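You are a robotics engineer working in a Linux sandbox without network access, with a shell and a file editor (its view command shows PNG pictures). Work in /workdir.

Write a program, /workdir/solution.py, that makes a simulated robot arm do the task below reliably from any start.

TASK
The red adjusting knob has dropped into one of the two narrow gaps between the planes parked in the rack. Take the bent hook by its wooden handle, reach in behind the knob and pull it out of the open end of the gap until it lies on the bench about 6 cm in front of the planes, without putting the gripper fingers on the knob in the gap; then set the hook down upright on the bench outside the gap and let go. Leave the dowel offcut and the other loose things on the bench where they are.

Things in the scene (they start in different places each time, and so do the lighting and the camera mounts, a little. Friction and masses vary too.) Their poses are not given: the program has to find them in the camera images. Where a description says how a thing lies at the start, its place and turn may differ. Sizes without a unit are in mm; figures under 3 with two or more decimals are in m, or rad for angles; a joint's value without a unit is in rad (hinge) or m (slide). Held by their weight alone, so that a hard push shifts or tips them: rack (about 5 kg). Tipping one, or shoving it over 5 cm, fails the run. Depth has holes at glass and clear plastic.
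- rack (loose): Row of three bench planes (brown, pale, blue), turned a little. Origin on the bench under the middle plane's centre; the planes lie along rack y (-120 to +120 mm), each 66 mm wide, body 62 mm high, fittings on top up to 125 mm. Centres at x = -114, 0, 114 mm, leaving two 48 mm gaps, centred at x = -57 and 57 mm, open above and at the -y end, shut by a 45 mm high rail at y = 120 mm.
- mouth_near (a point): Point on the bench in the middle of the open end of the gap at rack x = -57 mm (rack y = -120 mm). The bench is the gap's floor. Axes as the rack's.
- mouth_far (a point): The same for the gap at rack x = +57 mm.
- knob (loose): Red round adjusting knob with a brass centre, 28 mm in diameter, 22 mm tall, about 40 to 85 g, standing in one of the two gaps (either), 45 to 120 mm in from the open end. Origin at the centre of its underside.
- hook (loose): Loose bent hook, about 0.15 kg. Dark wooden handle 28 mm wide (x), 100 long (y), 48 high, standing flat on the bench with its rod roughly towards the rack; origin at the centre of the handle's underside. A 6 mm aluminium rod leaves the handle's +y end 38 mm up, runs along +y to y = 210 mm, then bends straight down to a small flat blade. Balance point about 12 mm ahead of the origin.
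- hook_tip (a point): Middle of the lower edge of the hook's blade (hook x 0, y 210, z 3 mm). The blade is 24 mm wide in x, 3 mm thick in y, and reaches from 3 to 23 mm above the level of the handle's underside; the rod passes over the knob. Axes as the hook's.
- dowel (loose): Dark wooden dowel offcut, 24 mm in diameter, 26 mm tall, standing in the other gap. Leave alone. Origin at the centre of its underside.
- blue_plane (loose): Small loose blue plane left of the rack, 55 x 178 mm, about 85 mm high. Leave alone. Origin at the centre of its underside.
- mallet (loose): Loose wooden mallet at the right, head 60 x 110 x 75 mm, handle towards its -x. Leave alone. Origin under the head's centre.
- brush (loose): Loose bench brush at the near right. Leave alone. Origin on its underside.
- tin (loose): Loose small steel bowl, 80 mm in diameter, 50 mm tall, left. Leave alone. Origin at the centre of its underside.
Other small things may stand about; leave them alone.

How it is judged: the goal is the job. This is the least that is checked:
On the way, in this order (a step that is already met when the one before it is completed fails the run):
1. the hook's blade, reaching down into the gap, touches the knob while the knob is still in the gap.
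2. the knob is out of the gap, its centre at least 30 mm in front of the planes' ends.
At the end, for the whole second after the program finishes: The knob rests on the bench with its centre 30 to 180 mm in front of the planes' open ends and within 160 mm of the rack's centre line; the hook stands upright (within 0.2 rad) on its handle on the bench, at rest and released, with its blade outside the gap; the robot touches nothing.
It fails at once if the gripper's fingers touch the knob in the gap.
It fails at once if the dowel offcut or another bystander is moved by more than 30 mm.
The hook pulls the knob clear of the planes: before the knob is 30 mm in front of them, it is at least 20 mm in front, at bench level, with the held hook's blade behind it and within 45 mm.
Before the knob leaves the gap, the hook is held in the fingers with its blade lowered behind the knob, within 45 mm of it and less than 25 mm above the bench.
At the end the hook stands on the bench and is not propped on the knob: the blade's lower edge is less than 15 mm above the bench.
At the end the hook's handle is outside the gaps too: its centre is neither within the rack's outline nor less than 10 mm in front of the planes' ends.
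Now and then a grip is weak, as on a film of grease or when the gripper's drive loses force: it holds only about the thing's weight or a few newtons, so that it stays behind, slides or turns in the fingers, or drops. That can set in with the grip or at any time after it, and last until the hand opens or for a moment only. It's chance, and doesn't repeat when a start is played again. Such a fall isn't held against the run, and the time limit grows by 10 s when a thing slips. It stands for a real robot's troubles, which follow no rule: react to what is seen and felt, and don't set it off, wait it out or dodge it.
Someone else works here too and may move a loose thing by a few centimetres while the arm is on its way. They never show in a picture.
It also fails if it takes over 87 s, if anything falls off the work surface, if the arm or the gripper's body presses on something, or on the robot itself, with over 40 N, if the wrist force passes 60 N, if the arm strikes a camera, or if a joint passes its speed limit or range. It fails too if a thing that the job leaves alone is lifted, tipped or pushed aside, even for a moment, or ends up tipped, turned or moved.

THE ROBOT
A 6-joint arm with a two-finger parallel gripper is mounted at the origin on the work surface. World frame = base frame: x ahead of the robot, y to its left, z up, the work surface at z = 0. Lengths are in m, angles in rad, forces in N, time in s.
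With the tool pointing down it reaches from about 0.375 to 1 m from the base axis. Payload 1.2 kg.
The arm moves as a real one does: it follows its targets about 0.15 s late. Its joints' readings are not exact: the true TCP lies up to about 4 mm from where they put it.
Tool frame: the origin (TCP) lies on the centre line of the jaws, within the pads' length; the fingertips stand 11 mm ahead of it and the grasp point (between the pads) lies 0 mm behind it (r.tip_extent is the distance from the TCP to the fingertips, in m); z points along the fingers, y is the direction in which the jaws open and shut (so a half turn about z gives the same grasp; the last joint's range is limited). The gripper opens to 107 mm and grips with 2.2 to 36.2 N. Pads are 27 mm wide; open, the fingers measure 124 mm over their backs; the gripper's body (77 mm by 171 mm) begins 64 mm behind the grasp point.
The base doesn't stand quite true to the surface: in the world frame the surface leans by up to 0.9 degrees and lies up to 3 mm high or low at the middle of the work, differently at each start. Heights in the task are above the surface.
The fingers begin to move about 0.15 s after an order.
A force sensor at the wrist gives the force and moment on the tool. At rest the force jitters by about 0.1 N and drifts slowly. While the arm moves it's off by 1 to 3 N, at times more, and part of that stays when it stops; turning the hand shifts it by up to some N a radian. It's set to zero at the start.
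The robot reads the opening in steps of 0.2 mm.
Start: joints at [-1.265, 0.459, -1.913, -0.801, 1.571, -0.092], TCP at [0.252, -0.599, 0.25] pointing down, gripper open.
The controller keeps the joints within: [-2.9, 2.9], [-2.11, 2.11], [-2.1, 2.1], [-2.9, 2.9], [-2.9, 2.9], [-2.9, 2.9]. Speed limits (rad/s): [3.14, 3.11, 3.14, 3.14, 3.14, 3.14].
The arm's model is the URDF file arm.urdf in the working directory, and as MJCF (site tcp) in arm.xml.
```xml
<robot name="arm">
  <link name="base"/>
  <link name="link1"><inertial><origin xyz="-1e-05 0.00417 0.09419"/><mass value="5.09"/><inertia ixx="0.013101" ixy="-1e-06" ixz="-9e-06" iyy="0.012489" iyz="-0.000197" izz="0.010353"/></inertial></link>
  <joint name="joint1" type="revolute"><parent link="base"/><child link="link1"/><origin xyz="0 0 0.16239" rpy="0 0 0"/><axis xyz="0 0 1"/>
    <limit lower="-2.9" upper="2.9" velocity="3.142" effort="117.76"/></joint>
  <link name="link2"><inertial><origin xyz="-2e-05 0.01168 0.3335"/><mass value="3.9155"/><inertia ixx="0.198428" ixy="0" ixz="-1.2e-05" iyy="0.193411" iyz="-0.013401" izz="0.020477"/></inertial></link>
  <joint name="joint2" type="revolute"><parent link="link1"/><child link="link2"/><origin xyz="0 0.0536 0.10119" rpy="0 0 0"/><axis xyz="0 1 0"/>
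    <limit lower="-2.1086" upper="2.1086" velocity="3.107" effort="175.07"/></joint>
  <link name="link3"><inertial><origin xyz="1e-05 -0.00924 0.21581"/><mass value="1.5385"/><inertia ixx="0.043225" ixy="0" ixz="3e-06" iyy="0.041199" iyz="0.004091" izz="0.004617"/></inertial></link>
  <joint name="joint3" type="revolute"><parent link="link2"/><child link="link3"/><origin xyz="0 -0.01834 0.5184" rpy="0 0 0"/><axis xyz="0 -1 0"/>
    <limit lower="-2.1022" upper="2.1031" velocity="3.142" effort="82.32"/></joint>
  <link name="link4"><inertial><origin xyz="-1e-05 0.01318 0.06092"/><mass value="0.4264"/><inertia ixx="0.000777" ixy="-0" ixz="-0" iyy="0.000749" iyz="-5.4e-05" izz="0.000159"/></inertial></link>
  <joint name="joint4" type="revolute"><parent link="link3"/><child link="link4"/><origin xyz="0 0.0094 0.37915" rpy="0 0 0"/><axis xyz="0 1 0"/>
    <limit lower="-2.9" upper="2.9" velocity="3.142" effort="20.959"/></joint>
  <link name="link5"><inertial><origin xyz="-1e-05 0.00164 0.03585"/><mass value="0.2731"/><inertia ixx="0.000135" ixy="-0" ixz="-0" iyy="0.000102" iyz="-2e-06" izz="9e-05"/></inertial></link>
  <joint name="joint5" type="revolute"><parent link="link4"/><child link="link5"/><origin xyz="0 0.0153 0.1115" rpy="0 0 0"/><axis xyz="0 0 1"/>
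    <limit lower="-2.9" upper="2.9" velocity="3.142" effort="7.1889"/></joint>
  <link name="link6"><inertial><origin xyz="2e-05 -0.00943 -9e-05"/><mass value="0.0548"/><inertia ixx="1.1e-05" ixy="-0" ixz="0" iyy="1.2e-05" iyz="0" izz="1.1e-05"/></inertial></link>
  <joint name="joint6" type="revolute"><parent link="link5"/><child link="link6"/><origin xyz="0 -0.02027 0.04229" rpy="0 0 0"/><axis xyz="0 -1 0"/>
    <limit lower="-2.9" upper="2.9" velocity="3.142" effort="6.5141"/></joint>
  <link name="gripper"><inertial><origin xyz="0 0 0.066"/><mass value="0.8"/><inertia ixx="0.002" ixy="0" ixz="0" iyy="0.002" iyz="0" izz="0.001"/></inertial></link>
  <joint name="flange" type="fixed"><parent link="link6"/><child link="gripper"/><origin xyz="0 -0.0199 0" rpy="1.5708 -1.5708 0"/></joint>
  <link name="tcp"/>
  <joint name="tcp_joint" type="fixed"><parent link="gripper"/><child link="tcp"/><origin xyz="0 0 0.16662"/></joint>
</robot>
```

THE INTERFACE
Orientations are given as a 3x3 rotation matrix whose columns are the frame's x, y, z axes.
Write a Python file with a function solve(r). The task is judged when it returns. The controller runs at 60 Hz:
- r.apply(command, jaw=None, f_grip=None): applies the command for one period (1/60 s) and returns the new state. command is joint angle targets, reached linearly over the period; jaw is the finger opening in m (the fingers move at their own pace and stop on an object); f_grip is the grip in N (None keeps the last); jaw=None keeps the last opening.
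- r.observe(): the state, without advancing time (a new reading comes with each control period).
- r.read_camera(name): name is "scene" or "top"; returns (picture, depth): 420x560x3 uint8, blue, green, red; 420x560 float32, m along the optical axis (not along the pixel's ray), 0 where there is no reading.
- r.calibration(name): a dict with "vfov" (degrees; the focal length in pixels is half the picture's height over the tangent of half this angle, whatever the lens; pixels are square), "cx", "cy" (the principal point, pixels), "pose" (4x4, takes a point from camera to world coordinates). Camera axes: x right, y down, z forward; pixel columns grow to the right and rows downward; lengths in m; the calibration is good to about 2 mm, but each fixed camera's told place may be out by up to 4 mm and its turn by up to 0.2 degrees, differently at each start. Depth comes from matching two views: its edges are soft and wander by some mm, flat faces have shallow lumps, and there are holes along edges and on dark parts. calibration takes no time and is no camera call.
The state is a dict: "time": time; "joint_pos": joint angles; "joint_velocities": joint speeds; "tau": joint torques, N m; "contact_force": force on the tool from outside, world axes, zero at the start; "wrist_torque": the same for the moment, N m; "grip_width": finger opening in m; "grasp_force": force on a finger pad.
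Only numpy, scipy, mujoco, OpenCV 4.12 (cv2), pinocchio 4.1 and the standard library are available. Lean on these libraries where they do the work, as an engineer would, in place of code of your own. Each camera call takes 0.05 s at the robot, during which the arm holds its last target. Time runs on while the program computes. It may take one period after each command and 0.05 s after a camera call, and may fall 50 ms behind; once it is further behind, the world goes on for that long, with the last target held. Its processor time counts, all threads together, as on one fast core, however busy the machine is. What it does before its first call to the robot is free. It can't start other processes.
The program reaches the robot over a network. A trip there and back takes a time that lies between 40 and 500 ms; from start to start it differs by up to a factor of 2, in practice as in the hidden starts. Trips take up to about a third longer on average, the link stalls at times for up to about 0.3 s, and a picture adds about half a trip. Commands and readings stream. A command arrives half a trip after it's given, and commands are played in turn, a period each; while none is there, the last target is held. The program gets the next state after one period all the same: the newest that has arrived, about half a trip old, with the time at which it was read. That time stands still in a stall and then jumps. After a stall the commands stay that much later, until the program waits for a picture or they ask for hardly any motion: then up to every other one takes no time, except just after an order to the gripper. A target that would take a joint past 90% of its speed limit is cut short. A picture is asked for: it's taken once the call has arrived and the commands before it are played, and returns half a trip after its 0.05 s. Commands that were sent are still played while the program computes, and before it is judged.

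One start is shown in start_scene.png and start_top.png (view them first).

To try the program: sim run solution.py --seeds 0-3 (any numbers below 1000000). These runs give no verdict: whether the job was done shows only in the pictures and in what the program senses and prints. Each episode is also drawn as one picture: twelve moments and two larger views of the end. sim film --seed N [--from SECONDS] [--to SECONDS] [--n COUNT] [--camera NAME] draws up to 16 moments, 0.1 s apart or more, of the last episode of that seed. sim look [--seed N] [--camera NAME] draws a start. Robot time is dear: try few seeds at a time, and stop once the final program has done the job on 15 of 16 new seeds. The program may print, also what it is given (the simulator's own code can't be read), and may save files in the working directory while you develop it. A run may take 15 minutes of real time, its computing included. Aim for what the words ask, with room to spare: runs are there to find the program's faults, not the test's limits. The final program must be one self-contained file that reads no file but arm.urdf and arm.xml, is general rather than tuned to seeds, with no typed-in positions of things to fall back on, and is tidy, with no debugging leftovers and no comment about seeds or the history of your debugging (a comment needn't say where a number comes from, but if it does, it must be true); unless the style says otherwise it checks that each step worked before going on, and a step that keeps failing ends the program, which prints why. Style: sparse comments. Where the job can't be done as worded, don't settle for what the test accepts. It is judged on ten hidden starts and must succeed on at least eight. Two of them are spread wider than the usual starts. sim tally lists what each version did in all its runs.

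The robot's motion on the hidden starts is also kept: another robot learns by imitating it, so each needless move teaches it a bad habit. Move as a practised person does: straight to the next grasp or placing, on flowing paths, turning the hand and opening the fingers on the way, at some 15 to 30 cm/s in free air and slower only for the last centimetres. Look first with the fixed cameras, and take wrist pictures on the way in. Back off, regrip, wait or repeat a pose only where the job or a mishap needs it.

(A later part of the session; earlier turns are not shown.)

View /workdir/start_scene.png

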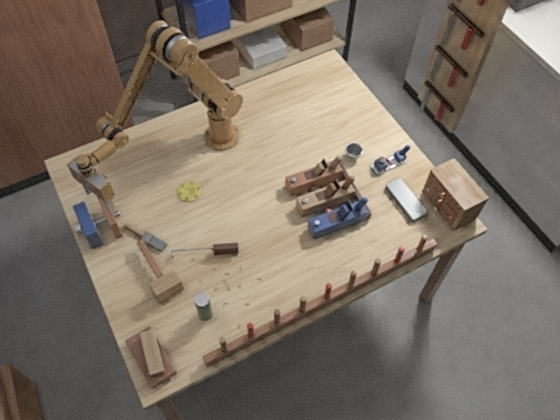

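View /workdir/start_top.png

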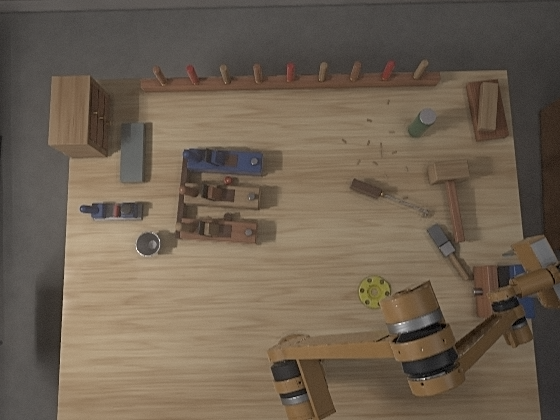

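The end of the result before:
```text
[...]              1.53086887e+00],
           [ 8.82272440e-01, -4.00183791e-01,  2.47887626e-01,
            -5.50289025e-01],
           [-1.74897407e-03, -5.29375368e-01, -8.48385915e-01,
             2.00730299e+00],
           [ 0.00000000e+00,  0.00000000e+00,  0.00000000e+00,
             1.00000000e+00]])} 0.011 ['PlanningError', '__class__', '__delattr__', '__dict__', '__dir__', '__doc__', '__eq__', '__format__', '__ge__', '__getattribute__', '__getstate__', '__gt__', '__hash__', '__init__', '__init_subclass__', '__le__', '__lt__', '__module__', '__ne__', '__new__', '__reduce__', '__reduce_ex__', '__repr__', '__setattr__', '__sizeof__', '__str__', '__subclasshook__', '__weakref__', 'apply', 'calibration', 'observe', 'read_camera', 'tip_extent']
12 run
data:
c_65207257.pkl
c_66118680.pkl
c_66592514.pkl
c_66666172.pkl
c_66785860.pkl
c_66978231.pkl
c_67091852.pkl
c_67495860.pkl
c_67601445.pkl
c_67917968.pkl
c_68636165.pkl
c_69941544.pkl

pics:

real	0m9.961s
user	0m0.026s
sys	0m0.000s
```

```bash
cd /workdir; i=0; for k in 67917968 66592514 66666172 65207257 66118680 68636165 69941544 67495860 66978231 66785860 67091852 67601445; do [ -f data/c_$k.pkl ] && mv data/c_$k.pkl data/s$i.pkl; i=$((i+1)); done; ls data
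cat > v1.py <<'E'
import numpy as np, pickle, cv2
def cloud(dep,c):
    f=210/np.tan(np.radians(c['vfov'])/2)
    v,u=np.mgrid[:420,:560]
    p=np.stack([(u-c['cx'])/f*dep,(v-c['cy'])/f*dep,dep],-1)
    return p@c['pose'][:3,:3].T+c['pose'][:3,3]
if __name__=='__main__':
  T=[]
  for i in range(12):
    d=pickle.load(open(f'data/s{i}.pkl','rb'))
    T.append(d['top'][0][0][40:340])
  cv2.imwrite('pics/a.png',np.vstack([np.hstack(T[i*3:i*3+3]) for i in range(4)]))
  d=pickle.load(open(f'data/s0.pkl','rb'))
  im,dep=d['top'][0];P=cloud(dep,d['top_cal'])
  h=cv2.applyColorMap(np.clip((P[...,2]+.02)/.12*255,0,255).astype('u1'),cv2.COLORMAP_TURBO);h[dep==0]=0
  cv2.imwrite('pics/b.png',np.vstack([cv2.resize(x[120:270,150:460],None,fx=5,fy=5,interpolation=cv2.INTER_NEAREST) for x in (im,h)]))
E
python3 v1.py
```

View /workdir/pics/a.png

View /workdir/pics/b.png

```text
s0.pkl
s1.pkl
s10.pkl
s11.pkl
s2.pkl
s3.pkl
s4.pkl
s5.pkl
s6.pkl
s7.pkl
s8.pkl
s9.pkl
```

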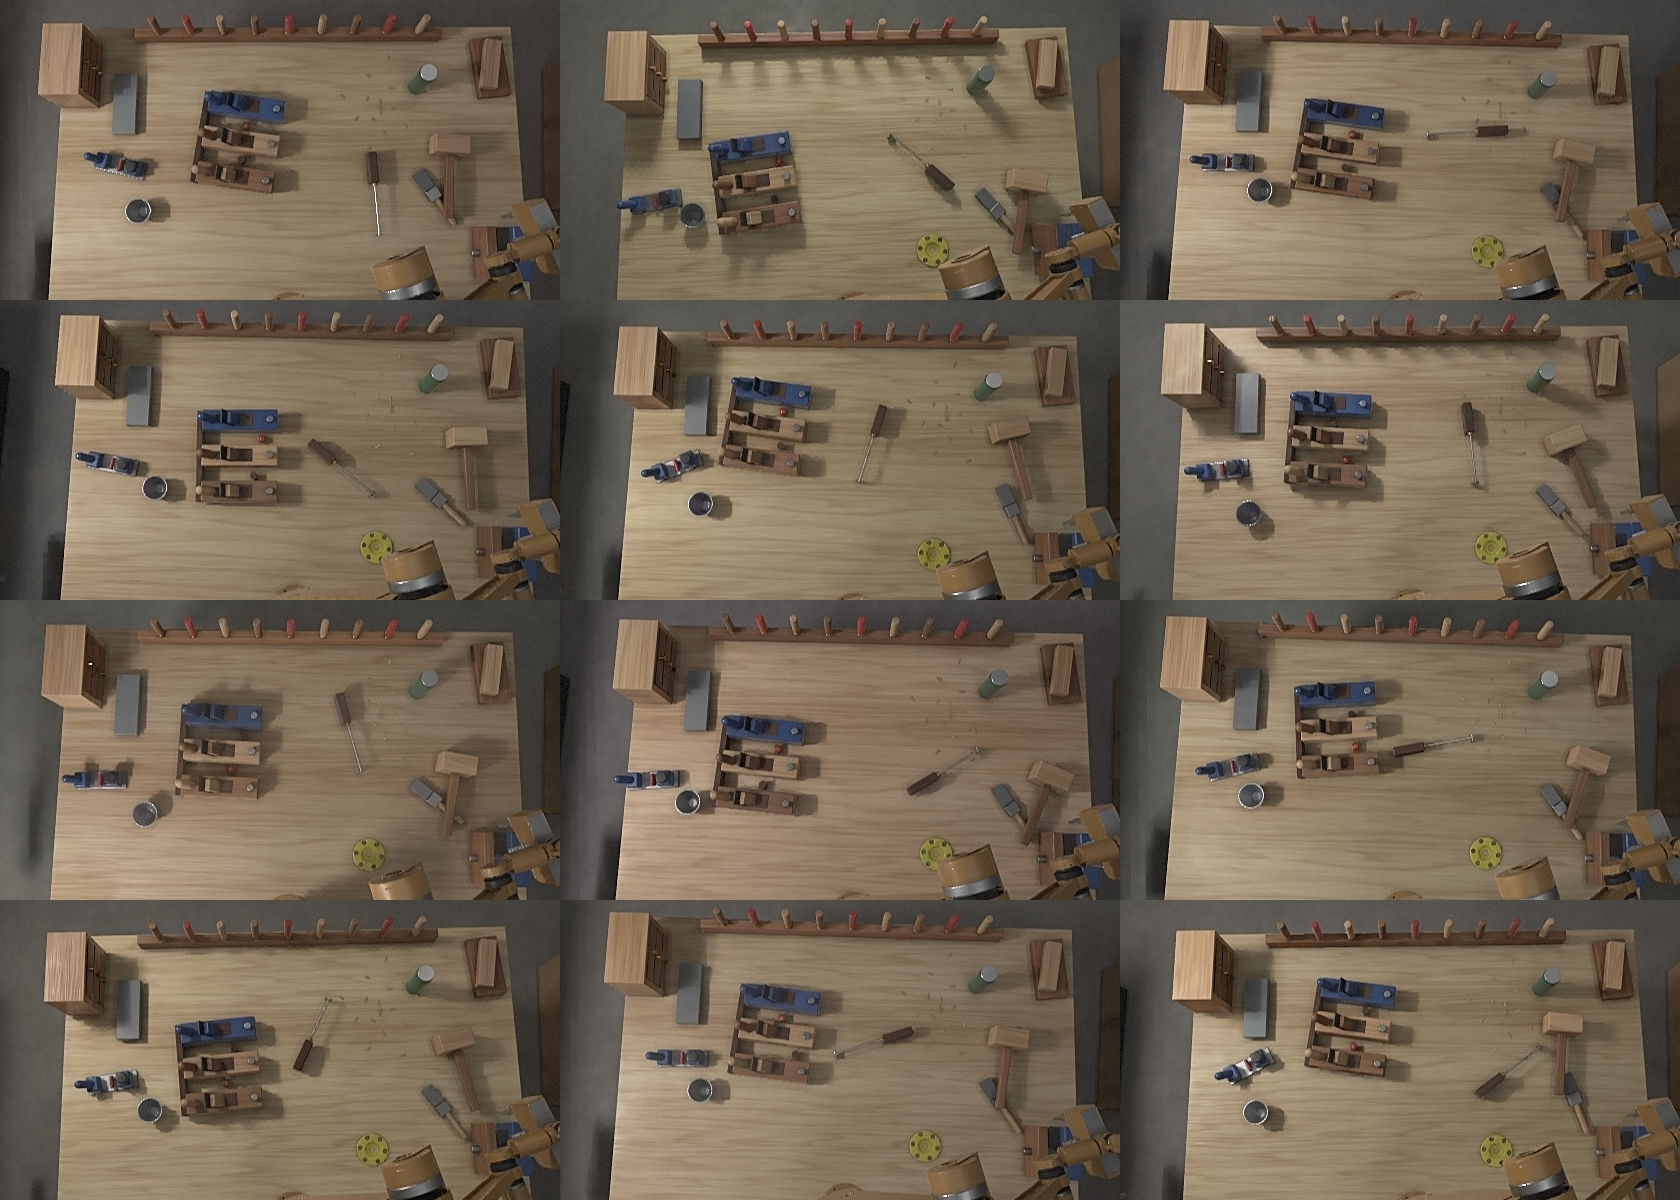

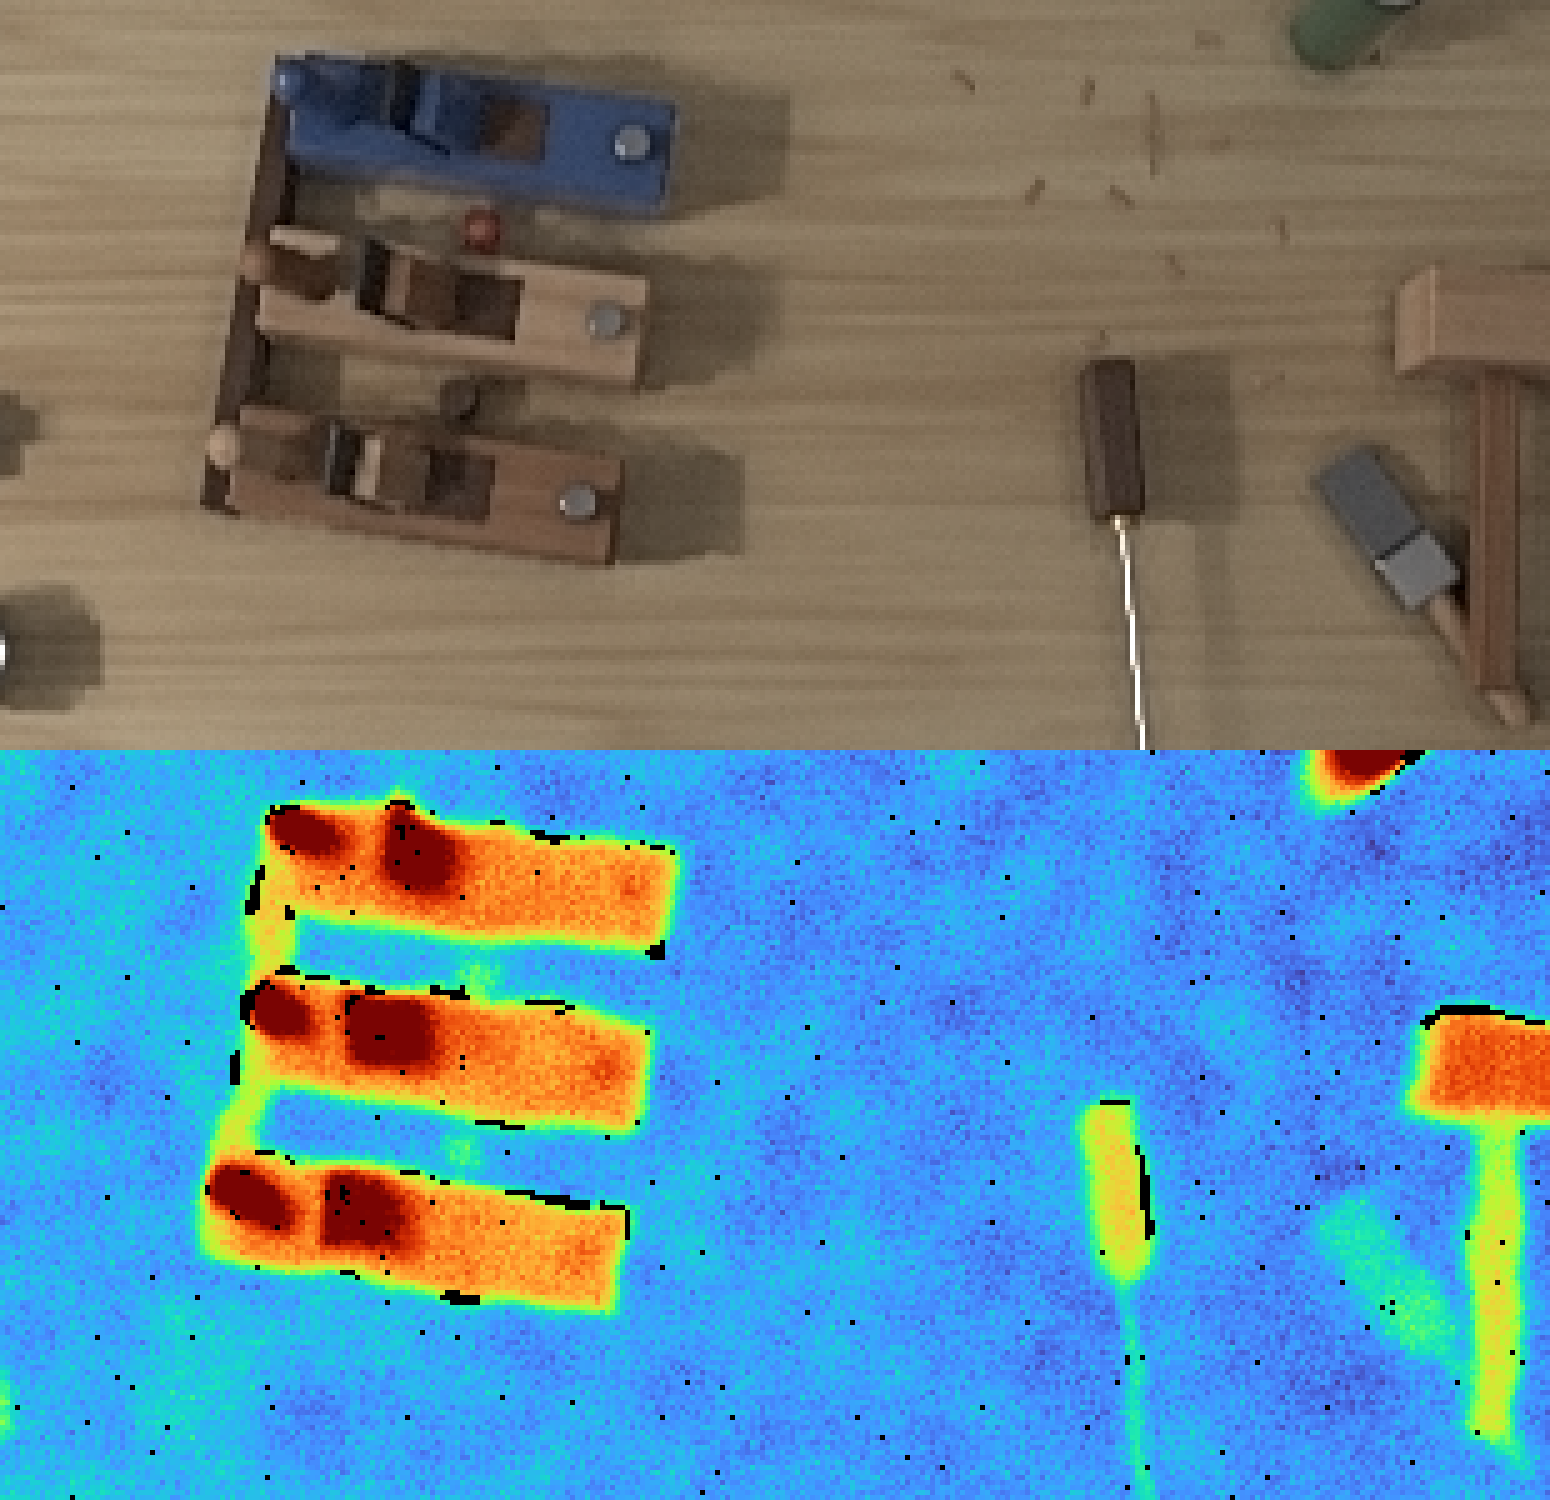

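```bash
cd /workdir; cat > v2.py <<'E'
import numpy as np, pickle, cv2, mujoco
from v1 import cloud
np.set_printoptions(precision=4,suppress=True)
m=mujoco.MjModel.from_xml_path('arm.xml');D=mujoco.MjData(m);D.qpos[:]=[-1.265,0.459,-1.913,-0.801,1.571,-0.092];mujoco.mj_forward(m,D);print(D.site_xpos,D.site_xmat.reshape(3,3),D.xpos)
R=[];K=[]
for i in range(12):
    d=pickle.load(open(f'data/s{i}.pkl','rb'));o=[]
    for n in('top','scene'):
      for j in (0,1):
        im,dep=d[n][j];P=cloud(dep,d[n+'_cal'])
        k=(dep>0)&(abs(P[...,2])<.025)&(abs(P[...,0]-.55)<.35)&(abs(P[...,1])<.5)
        p=P[k];A=np.c_[p[:,0]-.55,p[:,1],np.ones(len(p))];w=np.ones(len(p),bool)
        for t in range(4):
            c=np.linalg.lstsq(A[w],p[w,2],rcond=None)[0];e=p[:,2]-A@c;w=abs(e)<2.5*e[w].std()
        o+=[np.r_[c*1000,e[w].std()*1000].round(1)]
        H=P[...,2]-c[0]*(P[...,0]-.55)-c[1]*P[...,1]-c[2]
        if i==0:
            h=cv2.applyColorMap(np.clip((H+.02)/.07*255,0,255).astype('u1'),cv2.COLORMAP_TURBO);h[dep==0]=0;R.append(h)
    print(i,*o)
    if i in(0,1,6,11):K.append(cv2.resize(d['scene'][0][0][140:300,140:400],None,fx=3.5,fy=3.5,interpolation=cv2.INTER_CUBIC))
cv2.imwrite('pics/a.png',np.vstack([np.hstack(R[:2]),np.hstack(R[2:])]))
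cv2.imwrite('pics/b.png',np.vstack([np.hstack(K[:2]),np.hstack(K[2:])]))
E
python3 v2.py
```

View /workdir/pics/a.png

View /workdir/pics/b.png

```text
[[ 0.2521 -0.5992  0.2492]] [[ 0.3874 -0.9219  0.0001]
 [-0.9219 -0.3874  0.0003]
 [-0.0002 -0.0002 -1.    ]] [[ 0.      0.      0.    ]
 [ 0.      0.      0.1624]
 [ 0.0511  0.0161  0.2636]
 [ 0.1028 -0.2084  0.7283]
 [ 0.1912 -0.4572  0.456 ]
 [ 0.2393 -0.5589  0.456 ]
 [ 0.2521 -0.5992  0.4357]
 [ 0.2521 -0.5992  0.4158]]
0 [-0.5  8.4  5.6  4.1] [-0.2  8.8  5.8  4.1] [-0.8  9.8  1.4  8.4] [-0.3  8.   0.6  8.4]
1 [-12.1   1.6  -2.4   4.3] [-12.2   2.7  -2.2   4.2] [-9.7  3.  -9.2  7.5] [-8.9  1.8 -8.6  7.4]
2 [ 5.1 11.3  6.9  4.1] [ 4.2 10.7  6.6  4. ] [ 3.6 11.3  6.   7.8] [ 2.5 13.1  5.8  7.7]
3 [13.9  1.9 -1.8  4.2] [13.3  2.  -1.7  4.2] [15.2  5.   2.3  7.9] [14.1  1.9  2.   8.2]
4 [-10.8  -3.6  -4.9   4.2] [-11.1  -3.8  -4.9   4.3] [-7.   0.8  8.9  7.4] [-7.4  0.2  9.   7.3]
5 [-1.3 13.8  1.3  4.1] [-0.  13.7  1.3  4.1] [ 4.2 10.6  0.5  8.1] [ 2.2 11.   0.4  8. ]
6 [-10.7  -0.3   1.4   4.1] [-10.   -0.3   1.2   4.1] [-6.5  2.7 -2.8  8.7] [-4.5  3.9 -2.6  8.7]
7 [ 7.8 11.5  1.9  4.1] [ 8.7 11.5  1.9  4.1] [7.4 9.6 5.3 7.7] [6.1 8.9 5.7 7.7]
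8 [-4.8 -0.8  3.9  4.1] [-5.1 -1.   3.6  4.1] [-6.6 -0.5 -4.5  8.7] [-7.4 -0.9 -4.6  8.5]
9 [-10.3  -6.5  -7.8   4.2] [-10.   -5.7  -7.8   4.1] [-7.7  1.8  4.9  8.2] [-8.3  0.4  5.2  7.8]
10 [-10.4   8.8  -3.    4.1] [-10.4   9.   -2.6   4.2] [-6.4  6.1  7.9  7.6] [-6.3  8.3  7.4  7.4]
11 [ 5.4 -5.  -1.   4.3] [ 4.9 -5.4 -1.1  4.2] [  4.4  -4.4 -11.3   7.4] [  5.4  -3.3 -11.    7.7]
```

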